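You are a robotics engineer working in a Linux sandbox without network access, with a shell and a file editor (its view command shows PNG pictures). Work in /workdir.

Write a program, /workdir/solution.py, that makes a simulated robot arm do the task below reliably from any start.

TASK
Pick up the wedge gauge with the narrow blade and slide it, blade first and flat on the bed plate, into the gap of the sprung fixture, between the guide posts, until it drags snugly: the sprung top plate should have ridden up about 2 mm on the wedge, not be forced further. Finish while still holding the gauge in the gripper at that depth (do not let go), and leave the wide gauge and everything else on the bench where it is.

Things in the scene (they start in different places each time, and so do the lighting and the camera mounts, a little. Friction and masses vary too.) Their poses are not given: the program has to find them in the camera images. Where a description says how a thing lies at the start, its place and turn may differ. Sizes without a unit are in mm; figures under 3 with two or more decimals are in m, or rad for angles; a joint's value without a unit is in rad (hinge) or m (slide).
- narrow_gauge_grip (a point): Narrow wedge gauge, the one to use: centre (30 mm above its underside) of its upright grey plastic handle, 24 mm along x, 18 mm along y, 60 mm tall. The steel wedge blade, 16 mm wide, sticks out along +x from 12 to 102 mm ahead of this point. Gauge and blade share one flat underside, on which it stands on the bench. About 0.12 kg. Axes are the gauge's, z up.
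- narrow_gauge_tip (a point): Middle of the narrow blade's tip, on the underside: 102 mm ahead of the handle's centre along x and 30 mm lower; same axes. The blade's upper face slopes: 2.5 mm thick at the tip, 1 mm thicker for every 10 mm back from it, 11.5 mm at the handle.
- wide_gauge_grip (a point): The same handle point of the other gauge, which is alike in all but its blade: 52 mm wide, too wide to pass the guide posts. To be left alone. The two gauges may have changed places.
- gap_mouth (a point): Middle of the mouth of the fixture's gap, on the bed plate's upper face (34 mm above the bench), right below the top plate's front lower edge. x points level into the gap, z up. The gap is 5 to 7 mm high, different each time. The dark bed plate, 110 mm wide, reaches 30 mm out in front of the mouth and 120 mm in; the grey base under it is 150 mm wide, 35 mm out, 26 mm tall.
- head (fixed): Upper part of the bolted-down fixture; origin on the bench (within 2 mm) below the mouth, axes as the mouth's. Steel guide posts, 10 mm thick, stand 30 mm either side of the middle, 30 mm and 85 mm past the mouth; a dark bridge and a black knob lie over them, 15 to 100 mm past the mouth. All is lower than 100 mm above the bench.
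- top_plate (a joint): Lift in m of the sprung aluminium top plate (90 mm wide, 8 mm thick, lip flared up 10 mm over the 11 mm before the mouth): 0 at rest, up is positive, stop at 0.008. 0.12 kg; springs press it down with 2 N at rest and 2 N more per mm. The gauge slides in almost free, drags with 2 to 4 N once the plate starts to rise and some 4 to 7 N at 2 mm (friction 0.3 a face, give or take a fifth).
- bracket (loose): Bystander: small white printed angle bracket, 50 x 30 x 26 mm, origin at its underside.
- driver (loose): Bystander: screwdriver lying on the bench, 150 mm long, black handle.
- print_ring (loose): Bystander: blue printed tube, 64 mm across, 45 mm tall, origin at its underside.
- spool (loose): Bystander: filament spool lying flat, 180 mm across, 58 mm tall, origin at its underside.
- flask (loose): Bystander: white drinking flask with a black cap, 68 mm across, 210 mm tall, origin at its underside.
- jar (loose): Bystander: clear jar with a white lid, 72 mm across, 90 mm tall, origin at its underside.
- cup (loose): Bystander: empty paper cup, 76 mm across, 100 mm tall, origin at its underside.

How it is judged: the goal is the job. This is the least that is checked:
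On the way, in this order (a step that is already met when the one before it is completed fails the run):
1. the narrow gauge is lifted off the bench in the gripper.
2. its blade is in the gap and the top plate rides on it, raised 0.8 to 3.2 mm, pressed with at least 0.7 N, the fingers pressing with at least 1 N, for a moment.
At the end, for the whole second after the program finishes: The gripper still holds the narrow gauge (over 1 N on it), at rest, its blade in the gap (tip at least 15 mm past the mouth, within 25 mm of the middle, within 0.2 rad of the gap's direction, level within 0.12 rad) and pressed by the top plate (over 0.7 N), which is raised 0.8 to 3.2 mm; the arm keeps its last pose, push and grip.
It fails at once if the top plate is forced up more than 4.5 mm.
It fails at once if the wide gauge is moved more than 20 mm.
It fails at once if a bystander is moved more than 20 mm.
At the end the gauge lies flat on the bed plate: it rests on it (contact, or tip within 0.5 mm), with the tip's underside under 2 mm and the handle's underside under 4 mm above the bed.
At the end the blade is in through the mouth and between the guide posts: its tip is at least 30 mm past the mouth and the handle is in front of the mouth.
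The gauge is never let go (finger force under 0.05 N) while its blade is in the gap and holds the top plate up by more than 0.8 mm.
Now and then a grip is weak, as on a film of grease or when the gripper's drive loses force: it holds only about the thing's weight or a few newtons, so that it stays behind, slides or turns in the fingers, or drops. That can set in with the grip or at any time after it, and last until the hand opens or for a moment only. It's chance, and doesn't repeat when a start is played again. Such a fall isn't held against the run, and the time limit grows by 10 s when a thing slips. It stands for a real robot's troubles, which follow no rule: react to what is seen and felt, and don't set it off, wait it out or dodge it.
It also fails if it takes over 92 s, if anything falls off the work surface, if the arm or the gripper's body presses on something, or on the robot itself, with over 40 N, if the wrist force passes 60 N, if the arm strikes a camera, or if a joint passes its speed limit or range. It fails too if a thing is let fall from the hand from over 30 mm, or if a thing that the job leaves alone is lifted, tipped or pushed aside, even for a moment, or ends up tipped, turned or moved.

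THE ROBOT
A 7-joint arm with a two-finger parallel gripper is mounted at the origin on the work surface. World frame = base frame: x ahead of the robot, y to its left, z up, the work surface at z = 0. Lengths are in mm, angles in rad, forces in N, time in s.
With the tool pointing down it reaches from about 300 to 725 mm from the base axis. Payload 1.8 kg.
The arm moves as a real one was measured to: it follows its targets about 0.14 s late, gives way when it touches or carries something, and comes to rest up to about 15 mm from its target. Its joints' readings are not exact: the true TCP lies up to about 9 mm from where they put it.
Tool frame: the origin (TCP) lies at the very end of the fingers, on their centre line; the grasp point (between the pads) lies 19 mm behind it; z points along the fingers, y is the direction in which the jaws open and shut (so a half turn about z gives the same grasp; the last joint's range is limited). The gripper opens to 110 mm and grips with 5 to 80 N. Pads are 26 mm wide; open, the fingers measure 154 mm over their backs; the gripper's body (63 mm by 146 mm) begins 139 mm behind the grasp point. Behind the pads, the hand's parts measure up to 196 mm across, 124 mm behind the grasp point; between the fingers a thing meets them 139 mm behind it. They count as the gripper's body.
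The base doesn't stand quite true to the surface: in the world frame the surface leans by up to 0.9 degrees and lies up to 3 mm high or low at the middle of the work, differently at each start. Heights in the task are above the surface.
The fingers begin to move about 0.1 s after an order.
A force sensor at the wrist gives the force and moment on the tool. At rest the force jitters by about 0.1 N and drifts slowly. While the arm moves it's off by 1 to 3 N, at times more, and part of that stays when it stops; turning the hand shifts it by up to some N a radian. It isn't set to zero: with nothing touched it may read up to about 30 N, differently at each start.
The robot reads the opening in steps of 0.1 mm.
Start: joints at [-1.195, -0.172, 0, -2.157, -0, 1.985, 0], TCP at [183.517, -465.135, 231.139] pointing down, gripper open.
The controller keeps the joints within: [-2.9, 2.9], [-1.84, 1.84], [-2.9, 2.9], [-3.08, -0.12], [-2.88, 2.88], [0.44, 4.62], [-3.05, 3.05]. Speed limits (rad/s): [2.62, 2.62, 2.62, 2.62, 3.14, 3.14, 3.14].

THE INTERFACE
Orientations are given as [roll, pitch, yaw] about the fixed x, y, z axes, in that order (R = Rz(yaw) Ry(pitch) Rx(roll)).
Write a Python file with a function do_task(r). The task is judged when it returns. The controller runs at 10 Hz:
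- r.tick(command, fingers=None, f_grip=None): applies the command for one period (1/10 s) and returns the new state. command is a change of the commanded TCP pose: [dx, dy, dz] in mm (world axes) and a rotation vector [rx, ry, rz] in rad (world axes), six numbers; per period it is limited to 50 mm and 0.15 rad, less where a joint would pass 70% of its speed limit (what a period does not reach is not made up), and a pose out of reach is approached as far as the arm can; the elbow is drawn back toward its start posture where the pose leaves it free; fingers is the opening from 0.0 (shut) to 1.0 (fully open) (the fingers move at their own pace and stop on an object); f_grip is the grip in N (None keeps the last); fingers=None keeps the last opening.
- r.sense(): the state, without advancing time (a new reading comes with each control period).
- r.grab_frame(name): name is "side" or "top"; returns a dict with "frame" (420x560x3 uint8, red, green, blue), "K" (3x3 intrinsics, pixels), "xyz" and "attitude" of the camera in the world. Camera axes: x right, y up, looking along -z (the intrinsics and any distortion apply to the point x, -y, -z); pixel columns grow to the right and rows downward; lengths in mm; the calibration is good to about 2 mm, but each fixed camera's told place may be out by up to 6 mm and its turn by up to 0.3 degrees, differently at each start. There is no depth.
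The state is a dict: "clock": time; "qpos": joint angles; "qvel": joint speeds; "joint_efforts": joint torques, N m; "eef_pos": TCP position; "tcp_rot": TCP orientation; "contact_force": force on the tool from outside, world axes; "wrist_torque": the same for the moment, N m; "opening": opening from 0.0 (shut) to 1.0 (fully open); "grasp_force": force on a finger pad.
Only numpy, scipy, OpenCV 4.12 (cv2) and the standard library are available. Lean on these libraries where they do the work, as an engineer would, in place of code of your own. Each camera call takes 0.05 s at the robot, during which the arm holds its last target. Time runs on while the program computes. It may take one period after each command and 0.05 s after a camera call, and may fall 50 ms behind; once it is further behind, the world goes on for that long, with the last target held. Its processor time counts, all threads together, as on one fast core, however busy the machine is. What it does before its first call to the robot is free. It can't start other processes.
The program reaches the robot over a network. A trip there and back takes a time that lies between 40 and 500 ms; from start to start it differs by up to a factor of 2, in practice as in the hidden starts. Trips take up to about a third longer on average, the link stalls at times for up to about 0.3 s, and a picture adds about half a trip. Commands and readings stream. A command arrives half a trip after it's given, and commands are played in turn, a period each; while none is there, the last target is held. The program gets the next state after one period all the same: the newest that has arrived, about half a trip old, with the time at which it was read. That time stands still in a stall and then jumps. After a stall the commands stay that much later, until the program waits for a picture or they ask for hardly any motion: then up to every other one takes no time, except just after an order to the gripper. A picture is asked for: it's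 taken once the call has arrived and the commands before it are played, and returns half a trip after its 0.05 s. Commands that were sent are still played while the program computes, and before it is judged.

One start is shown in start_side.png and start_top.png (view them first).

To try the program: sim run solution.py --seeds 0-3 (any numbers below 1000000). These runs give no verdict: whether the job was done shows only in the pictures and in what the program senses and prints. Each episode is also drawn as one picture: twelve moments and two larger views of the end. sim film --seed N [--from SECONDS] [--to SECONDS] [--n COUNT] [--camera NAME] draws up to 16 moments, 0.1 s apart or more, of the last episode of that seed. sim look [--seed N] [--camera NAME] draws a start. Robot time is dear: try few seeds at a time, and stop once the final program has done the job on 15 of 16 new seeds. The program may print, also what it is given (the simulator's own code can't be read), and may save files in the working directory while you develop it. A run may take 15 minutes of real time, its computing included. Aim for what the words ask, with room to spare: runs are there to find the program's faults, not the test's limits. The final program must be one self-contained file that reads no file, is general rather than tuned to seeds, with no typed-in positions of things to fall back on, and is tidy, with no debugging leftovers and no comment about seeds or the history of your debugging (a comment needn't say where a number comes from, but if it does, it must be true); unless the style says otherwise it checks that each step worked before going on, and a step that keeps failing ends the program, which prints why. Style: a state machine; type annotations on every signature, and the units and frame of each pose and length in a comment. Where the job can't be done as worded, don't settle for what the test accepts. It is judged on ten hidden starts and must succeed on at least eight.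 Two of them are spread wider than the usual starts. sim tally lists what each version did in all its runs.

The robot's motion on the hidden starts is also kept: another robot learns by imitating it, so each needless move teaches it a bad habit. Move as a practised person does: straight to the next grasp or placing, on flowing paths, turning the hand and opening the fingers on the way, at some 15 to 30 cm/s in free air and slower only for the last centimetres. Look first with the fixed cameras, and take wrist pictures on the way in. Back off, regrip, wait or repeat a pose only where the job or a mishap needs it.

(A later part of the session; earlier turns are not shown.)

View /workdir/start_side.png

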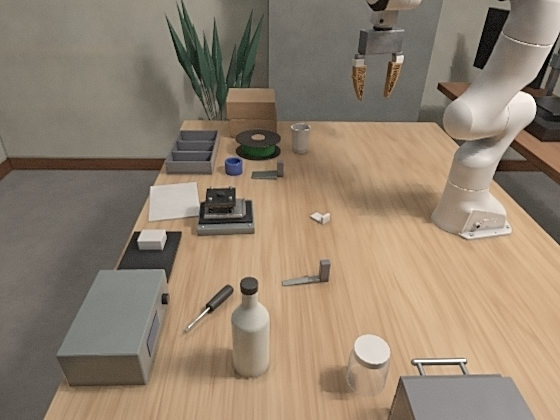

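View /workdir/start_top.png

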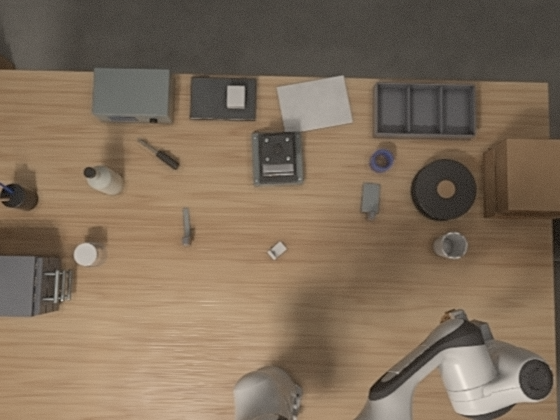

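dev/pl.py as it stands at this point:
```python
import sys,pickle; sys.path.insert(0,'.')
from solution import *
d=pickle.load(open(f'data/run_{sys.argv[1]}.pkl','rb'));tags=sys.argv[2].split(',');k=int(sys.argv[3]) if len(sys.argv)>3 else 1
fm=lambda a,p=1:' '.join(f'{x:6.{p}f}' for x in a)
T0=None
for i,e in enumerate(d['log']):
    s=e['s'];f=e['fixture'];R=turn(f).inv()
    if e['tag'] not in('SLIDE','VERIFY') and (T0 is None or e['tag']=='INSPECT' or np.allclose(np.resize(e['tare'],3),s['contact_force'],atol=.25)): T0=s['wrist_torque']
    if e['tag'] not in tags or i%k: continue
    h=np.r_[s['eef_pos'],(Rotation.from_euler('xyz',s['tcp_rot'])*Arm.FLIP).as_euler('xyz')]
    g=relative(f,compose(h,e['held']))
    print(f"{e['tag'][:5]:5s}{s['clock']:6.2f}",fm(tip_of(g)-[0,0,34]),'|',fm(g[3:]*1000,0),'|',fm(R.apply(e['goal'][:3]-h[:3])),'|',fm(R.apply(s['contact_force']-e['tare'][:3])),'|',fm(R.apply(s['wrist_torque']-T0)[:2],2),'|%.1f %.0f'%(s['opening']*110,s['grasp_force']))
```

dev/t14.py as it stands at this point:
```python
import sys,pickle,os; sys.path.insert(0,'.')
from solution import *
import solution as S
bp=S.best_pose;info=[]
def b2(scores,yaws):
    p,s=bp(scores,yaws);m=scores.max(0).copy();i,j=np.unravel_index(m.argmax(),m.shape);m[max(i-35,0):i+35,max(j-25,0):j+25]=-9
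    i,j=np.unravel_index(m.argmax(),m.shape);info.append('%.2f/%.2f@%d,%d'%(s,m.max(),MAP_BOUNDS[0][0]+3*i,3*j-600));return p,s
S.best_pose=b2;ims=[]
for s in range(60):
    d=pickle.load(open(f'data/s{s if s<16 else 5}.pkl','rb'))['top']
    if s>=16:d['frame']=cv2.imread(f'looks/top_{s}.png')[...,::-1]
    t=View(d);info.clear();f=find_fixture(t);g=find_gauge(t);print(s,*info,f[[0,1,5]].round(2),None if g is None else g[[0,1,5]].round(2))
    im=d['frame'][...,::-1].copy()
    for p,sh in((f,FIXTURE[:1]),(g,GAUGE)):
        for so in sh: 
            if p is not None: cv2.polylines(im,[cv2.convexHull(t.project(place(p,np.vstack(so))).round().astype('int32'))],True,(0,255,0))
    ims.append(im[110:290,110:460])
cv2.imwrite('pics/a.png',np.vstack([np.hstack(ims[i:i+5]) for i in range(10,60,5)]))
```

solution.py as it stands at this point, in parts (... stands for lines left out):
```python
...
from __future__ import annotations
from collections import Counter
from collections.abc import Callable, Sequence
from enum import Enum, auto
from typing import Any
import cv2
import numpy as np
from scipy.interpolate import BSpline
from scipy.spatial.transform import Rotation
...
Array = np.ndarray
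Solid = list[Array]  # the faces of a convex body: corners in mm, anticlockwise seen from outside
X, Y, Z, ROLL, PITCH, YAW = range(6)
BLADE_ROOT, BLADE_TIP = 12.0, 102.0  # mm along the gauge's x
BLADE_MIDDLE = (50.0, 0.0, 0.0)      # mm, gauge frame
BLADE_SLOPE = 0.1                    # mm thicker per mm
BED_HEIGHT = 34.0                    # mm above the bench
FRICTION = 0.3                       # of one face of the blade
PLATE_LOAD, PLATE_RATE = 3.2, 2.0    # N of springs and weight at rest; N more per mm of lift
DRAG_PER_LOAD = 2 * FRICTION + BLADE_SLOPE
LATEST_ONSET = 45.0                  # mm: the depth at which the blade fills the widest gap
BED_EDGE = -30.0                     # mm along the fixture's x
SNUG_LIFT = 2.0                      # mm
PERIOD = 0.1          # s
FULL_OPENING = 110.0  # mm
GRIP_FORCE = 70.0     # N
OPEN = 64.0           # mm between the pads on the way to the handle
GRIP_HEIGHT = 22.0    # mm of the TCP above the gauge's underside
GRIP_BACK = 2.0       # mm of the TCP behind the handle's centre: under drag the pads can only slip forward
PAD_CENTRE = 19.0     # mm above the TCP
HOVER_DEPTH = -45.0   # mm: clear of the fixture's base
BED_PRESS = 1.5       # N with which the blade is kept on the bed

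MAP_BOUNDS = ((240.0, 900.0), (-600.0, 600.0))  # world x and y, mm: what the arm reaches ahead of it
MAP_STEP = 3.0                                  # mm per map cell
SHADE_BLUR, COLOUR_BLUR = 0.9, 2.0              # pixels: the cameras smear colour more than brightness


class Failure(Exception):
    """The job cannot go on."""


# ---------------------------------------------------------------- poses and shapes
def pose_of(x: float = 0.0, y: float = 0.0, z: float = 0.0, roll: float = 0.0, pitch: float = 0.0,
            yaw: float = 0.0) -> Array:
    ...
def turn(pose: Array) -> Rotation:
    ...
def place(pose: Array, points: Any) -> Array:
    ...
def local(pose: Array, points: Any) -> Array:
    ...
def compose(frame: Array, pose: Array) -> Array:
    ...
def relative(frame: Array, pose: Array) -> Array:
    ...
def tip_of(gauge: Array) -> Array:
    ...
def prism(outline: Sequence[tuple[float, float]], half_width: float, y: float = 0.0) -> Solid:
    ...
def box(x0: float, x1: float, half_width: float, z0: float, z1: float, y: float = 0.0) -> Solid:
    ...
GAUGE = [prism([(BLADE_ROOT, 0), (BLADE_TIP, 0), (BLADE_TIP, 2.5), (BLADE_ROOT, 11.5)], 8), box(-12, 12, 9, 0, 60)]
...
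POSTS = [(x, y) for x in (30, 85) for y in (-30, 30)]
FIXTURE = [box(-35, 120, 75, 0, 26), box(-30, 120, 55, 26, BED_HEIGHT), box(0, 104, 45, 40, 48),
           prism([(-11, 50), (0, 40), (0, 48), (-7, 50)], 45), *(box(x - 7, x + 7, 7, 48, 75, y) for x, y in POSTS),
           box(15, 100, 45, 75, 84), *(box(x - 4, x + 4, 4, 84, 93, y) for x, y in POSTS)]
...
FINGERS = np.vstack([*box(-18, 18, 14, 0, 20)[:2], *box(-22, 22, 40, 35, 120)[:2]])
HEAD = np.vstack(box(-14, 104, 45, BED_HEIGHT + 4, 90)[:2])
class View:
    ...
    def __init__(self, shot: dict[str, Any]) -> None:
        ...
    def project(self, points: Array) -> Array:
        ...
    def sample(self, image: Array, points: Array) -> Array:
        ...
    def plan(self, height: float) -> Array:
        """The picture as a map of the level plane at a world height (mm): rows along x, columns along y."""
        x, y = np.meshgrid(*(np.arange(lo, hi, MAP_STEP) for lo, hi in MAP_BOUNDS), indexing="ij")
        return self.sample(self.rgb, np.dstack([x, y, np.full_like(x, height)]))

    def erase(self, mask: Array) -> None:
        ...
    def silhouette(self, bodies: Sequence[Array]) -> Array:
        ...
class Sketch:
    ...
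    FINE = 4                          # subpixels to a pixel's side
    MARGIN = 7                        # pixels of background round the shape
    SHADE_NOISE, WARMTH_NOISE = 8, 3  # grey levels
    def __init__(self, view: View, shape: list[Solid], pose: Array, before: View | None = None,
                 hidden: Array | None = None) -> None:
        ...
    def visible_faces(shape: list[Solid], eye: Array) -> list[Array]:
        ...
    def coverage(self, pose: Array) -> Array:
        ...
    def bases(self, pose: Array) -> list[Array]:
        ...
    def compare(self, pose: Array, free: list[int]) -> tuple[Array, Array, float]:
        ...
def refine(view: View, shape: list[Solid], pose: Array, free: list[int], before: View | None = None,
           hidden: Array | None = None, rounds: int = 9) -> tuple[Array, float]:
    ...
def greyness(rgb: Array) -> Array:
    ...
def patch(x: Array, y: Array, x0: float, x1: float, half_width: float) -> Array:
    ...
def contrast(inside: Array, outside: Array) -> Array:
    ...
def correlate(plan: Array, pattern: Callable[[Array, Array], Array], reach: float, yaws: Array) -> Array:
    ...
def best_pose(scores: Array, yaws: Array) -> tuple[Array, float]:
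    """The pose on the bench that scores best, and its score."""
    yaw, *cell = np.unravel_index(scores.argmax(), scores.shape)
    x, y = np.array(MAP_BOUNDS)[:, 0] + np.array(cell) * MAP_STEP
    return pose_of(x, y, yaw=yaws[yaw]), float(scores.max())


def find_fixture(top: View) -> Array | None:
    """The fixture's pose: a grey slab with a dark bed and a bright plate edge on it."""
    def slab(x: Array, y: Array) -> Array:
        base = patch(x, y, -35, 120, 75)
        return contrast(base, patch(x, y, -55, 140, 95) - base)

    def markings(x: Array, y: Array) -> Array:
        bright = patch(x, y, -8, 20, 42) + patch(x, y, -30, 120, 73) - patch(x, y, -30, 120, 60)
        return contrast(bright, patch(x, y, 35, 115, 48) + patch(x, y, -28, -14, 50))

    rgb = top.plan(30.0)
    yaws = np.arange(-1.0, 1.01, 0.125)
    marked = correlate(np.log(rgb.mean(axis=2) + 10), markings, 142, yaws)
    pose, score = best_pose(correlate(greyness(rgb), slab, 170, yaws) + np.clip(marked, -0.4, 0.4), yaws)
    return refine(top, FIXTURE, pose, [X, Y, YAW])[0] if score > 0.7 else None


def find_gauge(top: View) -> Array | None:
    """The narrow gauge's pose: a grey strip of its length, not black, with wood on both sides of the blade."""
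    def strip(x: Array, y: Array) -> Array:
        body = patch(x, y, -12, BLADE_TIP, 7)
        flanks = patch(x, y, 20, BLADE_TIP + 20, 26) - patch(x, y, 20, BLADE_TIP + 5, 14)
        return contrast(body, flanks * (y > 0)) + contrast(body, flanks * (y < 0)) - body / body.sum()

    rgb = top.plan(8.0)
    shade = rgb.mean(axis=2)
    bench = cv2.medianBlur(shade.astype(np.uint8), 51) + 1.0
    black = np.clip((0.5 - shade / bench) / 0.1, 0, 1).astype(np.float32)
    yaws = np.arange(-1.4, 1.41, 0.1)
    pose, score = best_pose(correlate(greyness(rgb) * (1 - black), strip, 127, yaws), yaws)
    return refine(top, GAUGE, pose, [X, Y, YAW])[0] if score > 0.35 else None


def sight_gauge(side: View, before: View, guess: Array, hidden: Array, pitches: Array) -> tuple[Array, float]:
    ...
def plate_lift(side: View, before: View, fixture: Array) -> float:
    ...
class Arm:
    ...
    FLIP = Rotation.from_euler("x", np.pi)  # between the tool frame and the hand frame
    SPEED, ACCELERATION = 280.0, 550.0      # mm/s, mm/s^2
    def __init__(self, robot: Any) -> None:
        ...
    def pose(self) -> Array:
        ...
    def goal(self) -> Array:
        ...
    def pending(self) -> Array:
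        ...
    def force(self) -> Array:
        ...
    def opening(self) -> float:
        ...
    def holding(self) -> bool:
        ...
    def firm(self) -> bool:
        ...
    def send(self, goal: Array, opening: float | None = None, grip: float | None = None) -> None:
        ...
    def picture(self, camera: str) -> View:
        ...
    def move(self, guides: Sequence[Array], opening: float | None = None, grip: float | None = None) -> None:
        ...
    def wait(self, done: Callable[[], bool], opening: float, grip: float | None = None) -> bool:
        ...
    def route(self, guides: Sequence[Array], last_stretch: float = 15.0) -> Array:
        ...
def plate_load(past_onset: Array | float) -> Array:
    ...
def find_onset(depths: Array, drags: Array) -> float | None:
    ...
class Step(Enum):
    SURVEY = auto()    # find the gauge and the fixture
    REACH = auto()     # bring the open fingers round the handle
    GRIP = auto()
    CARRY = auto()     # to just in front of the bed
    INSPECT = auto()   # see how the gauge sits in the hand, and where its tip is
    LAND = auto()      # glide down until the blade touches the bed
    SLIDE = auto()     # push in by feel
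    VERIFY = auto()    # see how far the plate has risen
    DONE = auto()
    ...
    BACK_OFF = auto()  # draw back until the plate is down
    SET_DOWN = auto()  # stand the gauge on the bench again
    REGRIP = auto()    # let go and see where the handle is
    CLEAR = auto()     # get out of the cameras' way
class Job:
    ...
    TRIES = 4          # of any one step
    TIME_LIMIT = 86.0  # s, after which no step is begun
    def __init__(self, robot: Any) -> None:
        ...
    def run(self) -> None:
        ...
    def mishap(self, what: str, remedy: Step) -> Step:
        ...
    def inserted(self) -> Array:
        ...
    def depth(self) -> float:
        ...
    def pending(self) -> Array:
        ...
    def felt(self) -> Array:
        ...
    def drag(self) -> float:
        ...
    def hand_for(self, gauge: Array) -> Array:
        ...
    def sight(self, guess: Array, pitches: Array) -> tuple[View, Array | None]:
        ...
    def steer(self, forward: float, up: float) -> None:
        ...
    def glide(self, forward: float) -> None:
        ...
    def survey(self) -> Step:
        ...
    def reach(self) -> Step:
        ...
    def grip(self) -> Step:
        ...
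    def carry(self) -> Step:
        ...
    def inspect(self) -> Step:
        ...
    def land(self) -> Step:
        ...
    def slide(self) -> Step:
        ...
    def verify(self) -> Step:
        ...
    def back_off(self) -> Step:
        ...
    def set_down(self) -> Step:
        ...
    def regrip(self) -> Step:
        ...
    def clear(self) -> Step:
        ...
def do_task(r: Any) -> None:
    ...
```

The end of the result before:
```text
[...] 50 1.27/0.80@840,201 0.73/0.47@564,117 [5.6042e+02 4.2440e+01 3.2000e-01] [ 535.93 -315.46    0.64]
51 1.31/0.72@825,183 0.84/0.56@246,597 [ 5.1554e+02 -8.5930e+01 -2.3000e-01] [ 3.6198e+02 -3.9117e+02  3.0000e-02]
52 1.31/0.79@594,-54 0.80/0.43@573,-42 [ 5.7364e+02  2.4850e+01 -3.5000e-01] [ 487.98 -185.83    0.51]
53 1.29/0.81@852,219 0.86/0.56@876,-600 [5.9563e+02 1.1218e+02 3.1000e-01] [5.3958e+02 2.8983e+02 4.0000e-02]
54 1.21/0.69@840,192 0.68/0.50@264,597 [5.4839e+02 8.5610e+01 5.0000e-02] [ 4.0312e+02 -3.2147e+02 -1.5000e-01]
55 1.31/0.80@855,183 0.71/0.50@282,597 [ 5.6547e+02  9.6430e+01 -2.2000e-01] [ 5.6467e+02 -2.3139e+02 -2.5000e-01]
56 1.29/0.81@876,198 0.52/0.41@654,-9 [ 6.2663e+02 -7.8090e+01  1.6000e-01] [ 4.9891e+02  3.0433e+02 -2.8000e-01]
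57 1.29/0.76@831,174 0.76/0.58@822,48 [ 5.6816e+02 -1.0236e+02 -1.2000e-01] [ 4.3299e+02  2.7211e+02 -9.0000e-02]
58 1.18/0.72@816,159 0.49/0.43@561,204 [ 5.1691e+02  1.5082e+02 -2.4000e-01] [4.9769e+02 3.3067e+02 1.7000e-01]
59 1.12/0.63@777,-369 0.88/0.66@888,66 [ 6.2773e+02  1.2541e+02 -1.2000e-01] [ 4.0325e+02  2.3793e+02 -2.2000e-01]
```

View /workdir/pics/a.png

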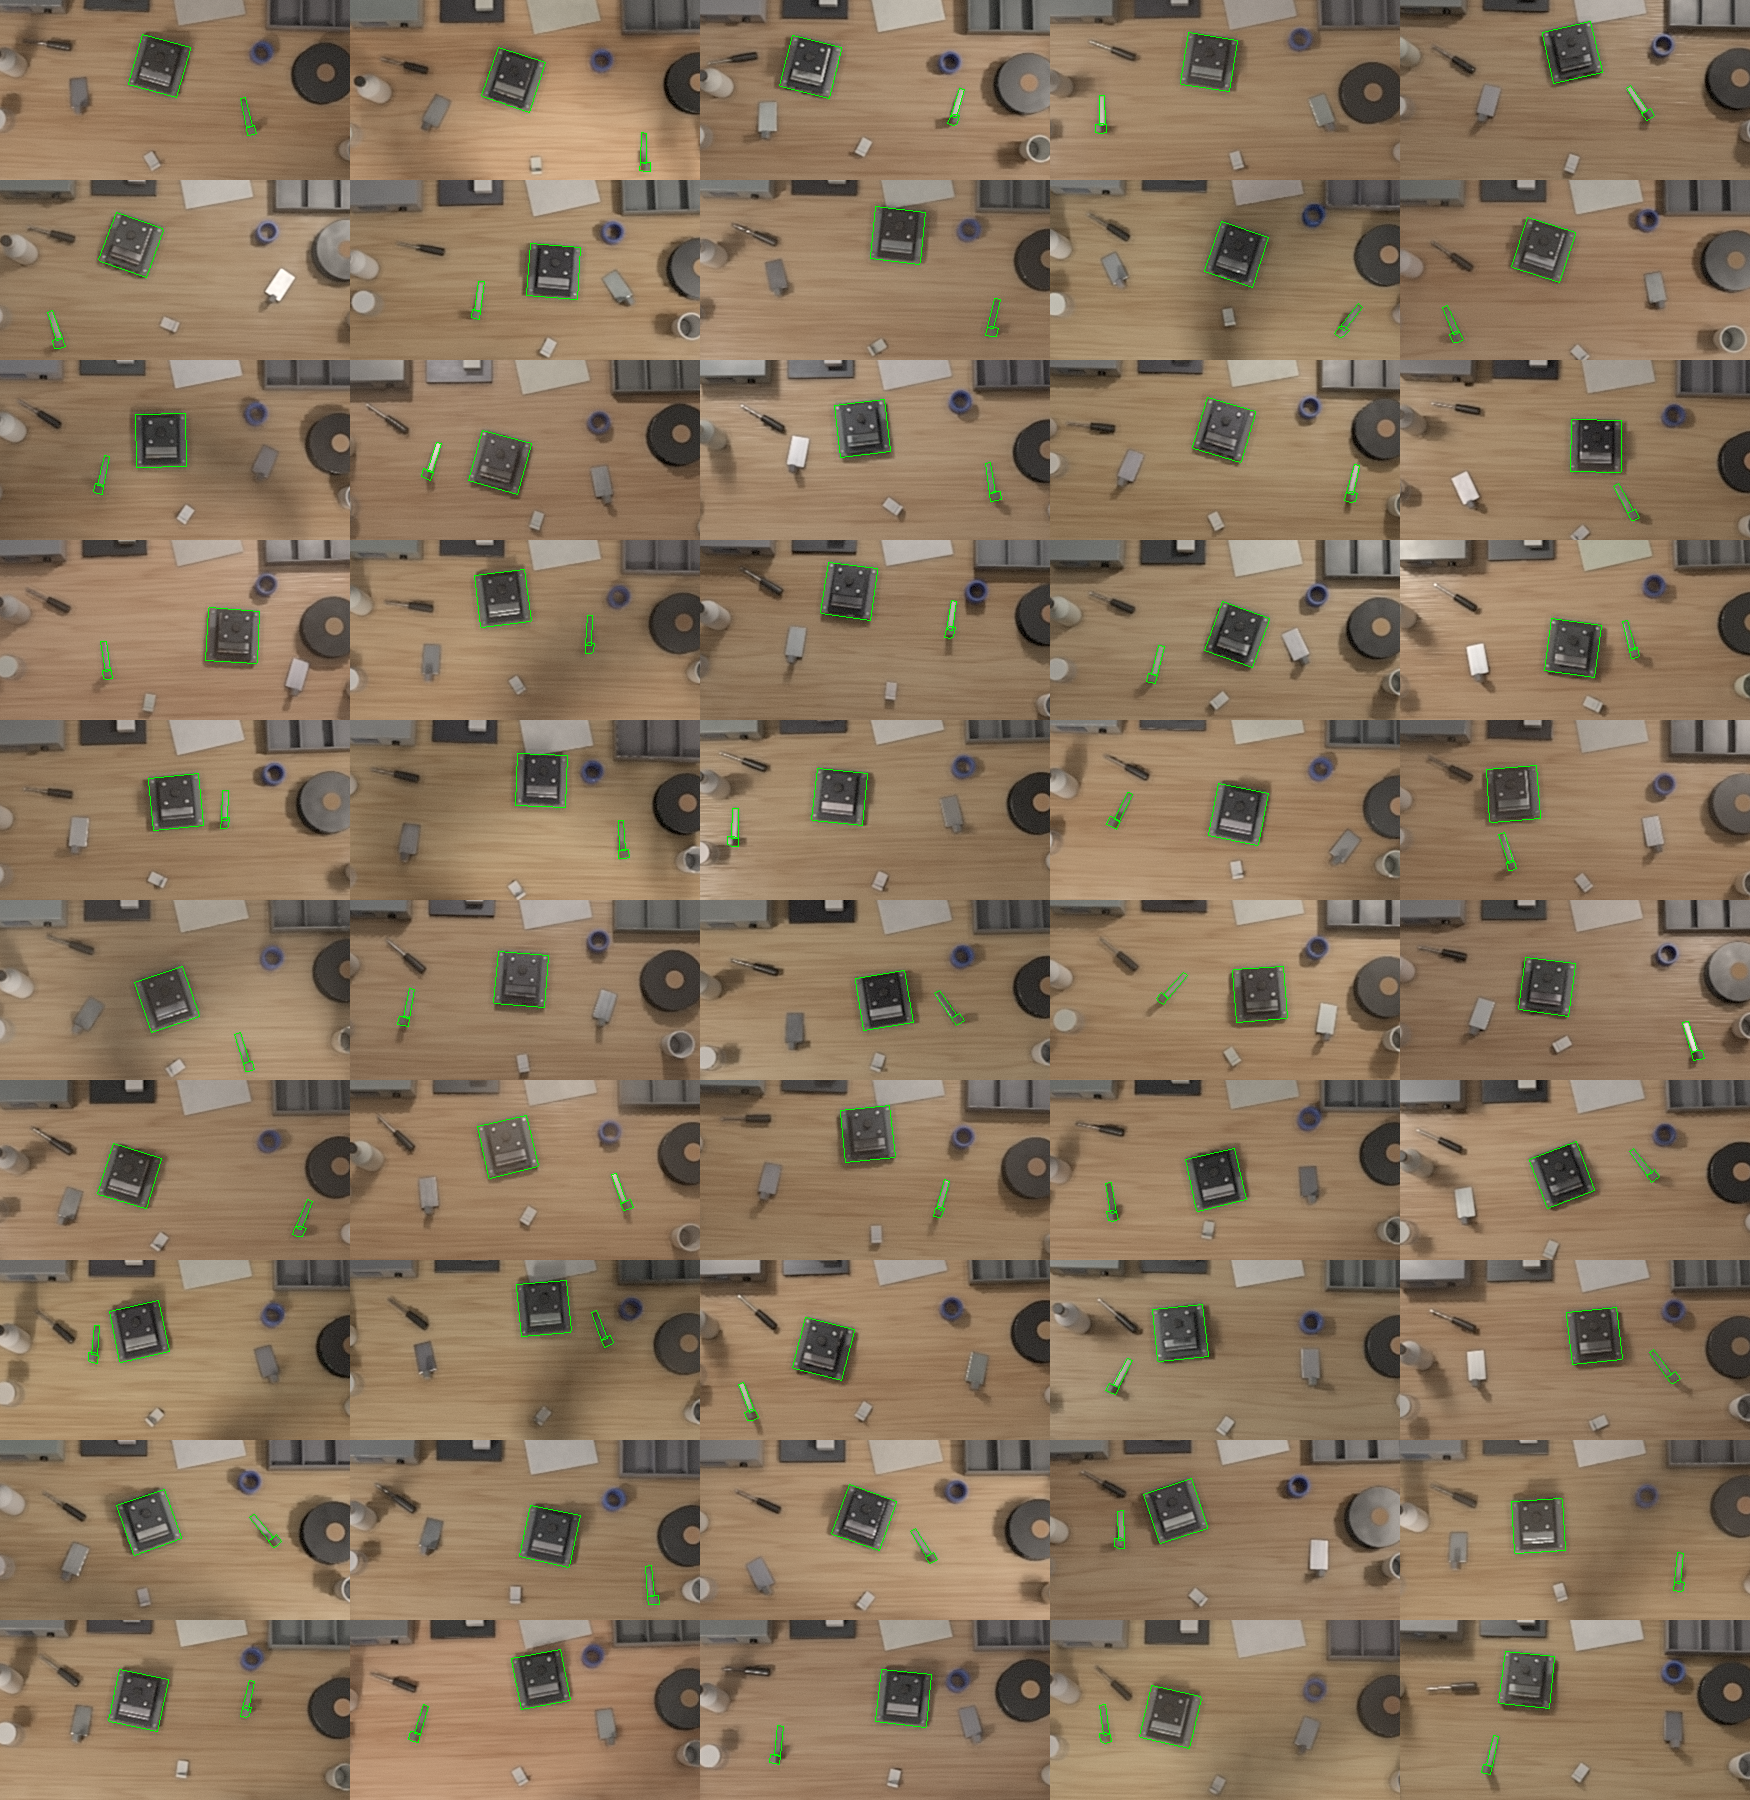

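```bash
cd /workdir; python dev/pl.py 425677 GRIP,CARRY 2>/dev/null| head -32 | cut -c1-12,33-55,80-; python dev/pl.py 665486 GRIP,CARRY 2>/dev/null| head -30| cut -c1-12,33-55,80-
python - <<'E'
s=open('solution.py').read()
def rep(a,b):
    global s
    assert s.count(a)==1,a
    s=s.replace(a,b)
rep('''MAP_BOUNDS = ((240.0, 900.0), (-600.0, 600.0))  # world x and y, mm: what the arm reaches ahead of it
MAP_STEP = 3.0                                  # mm per map cell
SHADE_BLUR, COLOUR_BLUR = 0.9, 2.0              # pixels: the cameras smear colour more than brightness
''','''MAP_STEP = 3.0  # mm per cell of the map of the bench; the cells' world x and y (mm) follow
MAP_X, MAP_Y = np.meshgrid(np.arange(210.0, 900.0, MAP_STEP), np.arange(-630.0, 630.0, MAP_STEP), indexing="ij")
IN_REACH = (np.hypot(MAP_X, MAP_Y) < 770) & (MAP_X > 250) & (np.abs(MAP_Y) < 540)
SHADE_BLUR, COLOUR_BLUR = 0.9, 2.0  # pixels: the cameras smear colour more than brightness
''')
rep('''        x, y = np.meshgrid(*(np.arange(lo, hi, MAP_STEP) for lo, hi in MAP_BOUNDS), indexing="ij")
        return self.sample(self.rgb, np.dstack([x, y, np.full_like(x, height)]))''','''        return self.sample(self.rgb, np.dstack([MAP_X, MAP_Y, np.full_like(MAP_X, height)]))''')
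rep('''    """The pose on the bench that scores best, and its score."""
    yaw, *cell = np.unravel_index(scores.argmax(), scores.shape)
    x, y = np.array(MAP_BOUNDS)[:, 0] + np.array(cell) * MAP_STEP
    return pose_of(x, y, yaw=yaws[yaw]), float(scores.max())''','''    """The pose on the bench, within the arm's reach, that scores best; and its score."""
    yaw, row, column = np.unravel_index((scores * IN_REACH).argmax(), scores.shape)
    return pose_of(MAP_X[row, column], MAP_Y[row, column], yaw=yaws[yaw]), float(scores[yaw, row, column])''')
rep('if score > 0.7 else None','if score > 0.6 else None')
rep('def find_gauge(top: View)','def find_gauge(top: View, fixture: Array)')
rep('''    yaws = np.arange(-1.4, 1.41, 0.1)
    pose, score = best_pose(correlate(greyness(rgb) * (1 - black), strip, 127, yaws), yaws)
''','''    x, y, _ = local(fixture, np.column_stack([MAP_X.ravel(), MAP_Y.ravel(), np.zeros(MAP_X.size)])).T
    footprint = patch(x, y, -35, 125, 75).reshape(MAP_X.shape).astype(np.float32)
    yaws = np.arange(-1.4, 1.41, 0.1)
    pose, score = best_pose(correlate(np.maximum(greyness(rgb) * (1 - black), footprint), strip, 127, yaws), yaws)
''')
open('solution.py','w').write(s)
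E
sed -i 's/m=scores.max(0).copy()/m=scores.max(0)*IN_REACH/; s/MAP_BOUNDS\[0\]\[0\]+3\*i,3\*j-600/MAP_X[i,j],MAP_Y[i,j]/; s/g=find_gauge(t);print(s,\*info.*/g=find_gauge(t,f);print(s,*info);LAY.append((f,g))/; s/^S.best_pose=b2/LAY=[];S.best_pose=b2/' dev/t14.py; echo "pickle.dump(LAY,open('data/lay.pkl','wb'))" >> dev/t14.py;  OPENBLAS_NUM_THREADS=1 python dev/t14.py | paste - - -
```

```text
GRIP   6.12  |      5      7    -91|    1.7   -4.7   -2.3 |   0.03  -0.03 |64.0 0
GRIP   6.22  |      6     15    -92|    1.4   -5.7   -2.1 |   0.01  -0.04 |64.0 0
GRIP   6.42  |      6     16    -91|    1.9   -5.4   -1.5 |   0.02  -0.02 |64.0 0
GRIP   6.53  |      6     15    -91|    2.0   -5.5   -1.3 |   0.03  -0.02 |64.0 0
GRIP   6.60  |      6     14    -91|    1.7   -5.3   -1.2 |   0.02  -0.02 |64.0 0
GRIP   6.70  |      5     12    -90|    1.8   -5.4   -0.7 |   0.02  -0.03 |64.0 0
GRIP   6.78  |      4     12    -90|    1.4   -5.7   -1.0 |   0.02  -0.01 |63.4 0
GRIP   6.88  |      3     11    -90|    1.8   -5.2   -1.0 |   0.02  -0.01 |35.0 0
GRIP   7.02  |      2      9    -89|   -0.1   -6.5    6.0 |  -0.31   0.69 |15.7 69
CARRY  7.12  |      1     -1    -88|   -0.6   -6.6    6.1 |  -0.23   0.74 |15.7 69
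CARRY  7.20  |      0     -2    -87|   -0.7   -6.1    6.5 |  -0.19   0.78 |15.7 69
CARRY  7.30  |     -1     -3    -87|   -0.5   -6.3    6.5 |  -0.14   0.81 |15.7 69
CARRY  7.41  |     -2     -4    -86|   -0.6   -6.2    6.5 |  -0.08   0.85 |15.7 69
CARRY  7.51  |     -3     -5    -85|   -0.6   -5.7    6.5 |  -0.02   0.86 |15.7 69
CARRY  7.61  |     -4     -6    -84|   -0.5   -5.8    6.2 |   0.04   0.86 |15.7 69
CARRY  7.67  |     -4     -6    -84|   -0.5   -5.2    4.5 |   0.12   0.73 |15.7 69
CARRY  7.77  |     -4     -7    -85|    1.0   -5.2    0.0 |   0.12   0.28 |15.7 69
CARRY  7.92  |     -5     -1    -95|    2.2   -5.6   -4.3 |   0.08   0.02 |15.7 69
CARRY  8.03  |     -8      7    -97|    2.1   -3.6   -3.8 |   0.16   0.01 |15.7 69
CARRY  8.03  |     -8      8    -97|    2.2   -3.5   -4.6 |   0.16   0.00 |15.7 69
CARRY  8.10  |     -9     11    -93|    1.8   -4.2   -3.4 |   0.26  -0.00 |15.7 69
CARRY  8.32  |    -10      5    -64|    2.2   -4.2   -0.9 |   0.23  -0.02 |15.7 69
CARRY  8.40  |    -10      1    -52|    1.2   -4.7   -3.0 |   0.14   0.01 |15.7 69
CARRY  8.50  |    -10      2    -42|    0.5   -5.1   -1.7 |   0.05   0.02 |15.7 69
CARRY  8.56  |     -9      6    -38|    2.5   -3.1   -3.0 |  -0.01   0.04 |15.7 69
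CARRY  8.65  |     -7     12    -32|    2.7   -5.1   -3.4 |  -0.07  -0.02 |15.7 69
CARRY  8.74  |     -3     12    -28|    4.5   -6.4   -2.1 |  -0.12  -0.08 |15.7 69
CARRY  8.82  |      1      9    -25|    2.5   -6.0   -1.6 |  -0.25  -0.12 |16.6 18
GRIP  16.25  |      0      4    -91|    1.5   -6.5   -1.5 |   0.01   0.01 |64.0 0
GRIP  16.35  |     -1      7    -91|    1.5   -5.6   -0.6 |   0.03  -0.02 |64.0 0
GRIP  16.46  |     -2      9    -91|    2.6   -5.2   -1.6 |   0.04  -0.02 |64.0 0
GRIP  16.56  |     -2     10    -91|    2.1   -5.8   -1.8 |   0.04  -0.01 |64.0 0
GRIP   6.73  |     10      1    673|   -5.6    0.5   -3.0 |   0.07   0.06 |64.0 0
GRIP   6.83  |     15      7    672|   -3.6   -1.3   -3.3 |   0.02   0.02 |64.0 0
GRIP   6.88  |     17      9    672|   -3.9   -0.9   -2.6 |   0.02   0.02 |64.0 0
GRIP   6.96  |     18     10    671|   -3.4   -2.0   -1.8 |   0.00  -0.00 |64.0 0
GRIP   7.06  |     18     10    671|   -4.2   -2.2   -1.7 |   0.03   0.02 |64.0 0
GRIP   7.24  |     14      8    673|   -4.2   -1.9   -1.5 |   0.03   0.03 |64.0 0
GRIP   7.28  |     13      8    673|   -4.2   -1.9   -1.3 |   0.04   0.03 |64.0 0
GRIP   7.38  |     10      7    674|   -4.3   -1.9   -1.8 |   0.05   0.05 |64.0 0
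GRIP   7.46  |      8      7    674|   -4.3   -1.6   -1.4 |   0.04   0.05 |57.2 0
GRIP   7.50  |      7      7    674|   -4.4   -1.9   -1.5 |   0.05   0.05 |44.2 0
GRIP   7.60  |      4      7    675|   -4.9   -1.7    1.7 |   0.03   0.26 |15.5 70
CARRY  7.83  |     -0     -1    677|   -5.9   -2.6    3.1 |  -0.13   0.75 |15.5 70
CARRY  7.92  |     -2     -1    678|   -6.4   -2.0    3.6 |  -0.02   0.84 |15.5 70
CARRY  8.02  |     -4     -1    678|   -6.2   -2.3    3.8 |  -0.07   0.74 |15.5 70
CARRY  8.12  |     -5     -1    678|   -5.9   -2.5    3.8 |  -0.10   0.70 |15.5 70
CARRY  8.22  |     -6     -1    676|   -6.0   -2.2    4.2 |  -0.11   0.73 |15.5 70
CARRY  8.34  |     -6     -1    674|   -6.3   -2.4    4.3 |  -0.12   0.75 |15.5 70
CARRY  8.42  |     -7     -1    673|   -6.4   -2.5    4.4 |  -0.13   0.75 |15.5 70
CARRY  8.47  |     -7     -1    672|   -6.0   -2.2    3.6 |  -0.12   0.67 |15.5 70
CARRY  8.57  |     -6     -2    669|   -5.3   -2.1    0.1 |  -0.00   0.38 |15.5 70
CARRY  8.74  |     -4      0    663|   -4.3   -1.8   -4.3 |   0.06   0.08 |15.5 70
CARRY  8.80  |     -3      4    661|   -3.6   -1.2   -4.2 |   0.07   0.09 |15.5 70
CARRY  8.86  |     -2      7    656|   -4.7   -1.4   -4.2 |   0.09   0.08 |15.5 70
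CARRY  8.96  |      1     10    636|   -2.6    0.5   -2.8 |   0.20   0.05 |15.5 70
CARRY  9.13  |     -2      4    531|   -2.9   -2.5    0.8 |   0.16   0.00 |15.5 70
CARRY  9.22  |     -4      0    462|   -3.6   -1.8   -0.4 |   0.13   0.03 |15.5 70
CARRY  9.32  |     -8      3    378|   -4.0   -0.8   -1.6 |   0.11   0.06 |15.8 22
CARRY  9.43  |    -12     11    289|   -4.9   -0.5   -2.6 |   0.10   0.14 |13.7 70
CARRY  9.53  |    -15     14    214|   -3.9   -2.2   -2.3 |   0.08   0.09 |13.7 70
CARRY  9.64  |    -17     15    140|   -3.5   -1.8   -1.8 |   0.04  -0.01 |13.7 70
0 1.31/0.64@645,-189 0.80/0.44@687,282	1 1.24/0.71@552,69 0.82/0.39@618,66	2 1.29/0.71@612,0 0.84/0.40@357,15
3 1.28/0.72@609,-57 0.71/0.39@396,24	4 1.24/0.69@663,-78 0.67/0.39@348,60	5 1.31/0.69@654,63 0.71/0.39@357,36
6 1.14/0.61@525,90 0.58/0.39@600,54	7 1.28/0.63@534,-411 0.81/0.43@630,330	8 1.29/0.66@612,174 0.77/0.39@696,165
9 1.17/0.74@657,42 0.70/0.39@393,21	10 1.29/0.69@606,-42 0.71/0.40@678,-36	11 1.29/0.79@585,-33 0.62/0.39@678,57
12 1.30/0.75@645,102 0.84/0.40@405,24	13 1.26/0.65@501,-327 0.82/0.40@702,303	14 1.00/0.58@534,-390 0.89/0.40@330,-9
15 1.05/0.63@627,72 0.77/0.40@402,3	16 1.30/0.76@558,-180 0.84/0.39@330,-81	17 1.19/0.60@663,-12 0.55/0.39@672,300
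18 1.30/0.71@597,-120 0.78/0.40@423,-36	19 1.24/0.73@627,6 0.64/0.39@315,-42	20 1.30/0.63@585,93 0.84/0.39@660,69
21 0.98/0.64@543,-375 0.82/0.40@351,-51	22 1.13/0.60@630,84 0.82/0.41@675,294	23 1.12/0.58@555,-384 0.81/0.40@351,3
24 1.25/0.79@567,-6 0.80/0.40@321,-18	25 1.01/0.62@540,-267 0.68/0.39@348,63	26 1.29/0.70@648,114 0.65/0.39@399,-3
27 1.24/0.62@540,-429 0.86/0.51@711,279	28 1.30/0.72@549,-123 0.85/0.41@360,12	29 1.18/0.63@516,-438 0.79/0.41@348,-84
30 1.27/0.60@588,45 0.79/0.40@363,21	31 1.16/0.63@516,-390 0.59/0.39@327,-3	32 1.29/0.64@519,-405 0.76/0.39@666,30
33 1.30/0.73@537,-129 0.60/0.39@606,-120	34 1.07/0.55@609,228 0.71/0.39@348,-51	35 1.22/0.64@519,66 0.71/0.39@339,-6
36 1.07/0.50@579,-480 0.80/0.40@345,-18	37 1.31/0.81@522,24 0.77/0.40@603,-87	38 1.13/0.58@543,-210 0.71/0.38@366,-45
39 1.23/0.62@570,-15 0.87/0.41@408,33	40 1.22/0.65@519,51 0.62/0.40@597,54	41 0.86/0.52@543,-402 0.75/0.39@426,-24
42 0.96/0.53@558,-465 0.77/0.39@372,-24	43 1.29/0.85@522,72 0.68/0.41@576,507	44 1.30/0.82@540,78 0.75/0.39@327,60
45 1.29/0.76@606,150 0.62/0.40@606,474	46 1.16/0.59@675,-3 0.67/0.36@576,276	47 1.25/0.65@558,-420 0.82/0.40@381,21
48 1.16/0.63@615,180 0.87/0.41@651,264	49 1.22/0.69@606,-9 0.66/0.39@351,-75	50 1.27/0.62@564,114 0.73/0.39@363,72
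51 1.31/0.63@549,-9 0.84/0.47@642,321	52 1.31/0.79@594,-54 0.80/0.40@357,18	53 1.29/0.62@630,189 0.86/0.39@678,-234
54 1.21/0.60@576,162 0.68/0.40@648,42	55 1.31/0.67@570,21 0.71/0.40@651,30	56 1.29/0.70@639,0 0.52/0.39@369,-12
57 1.29/0.66@603,-27 0.76/0.44@690,285	58 1.18/0.63@546,72 0.49/0.40@600,84	59 1.12/0.56@546,-375 0.88/0.40@648,387
```

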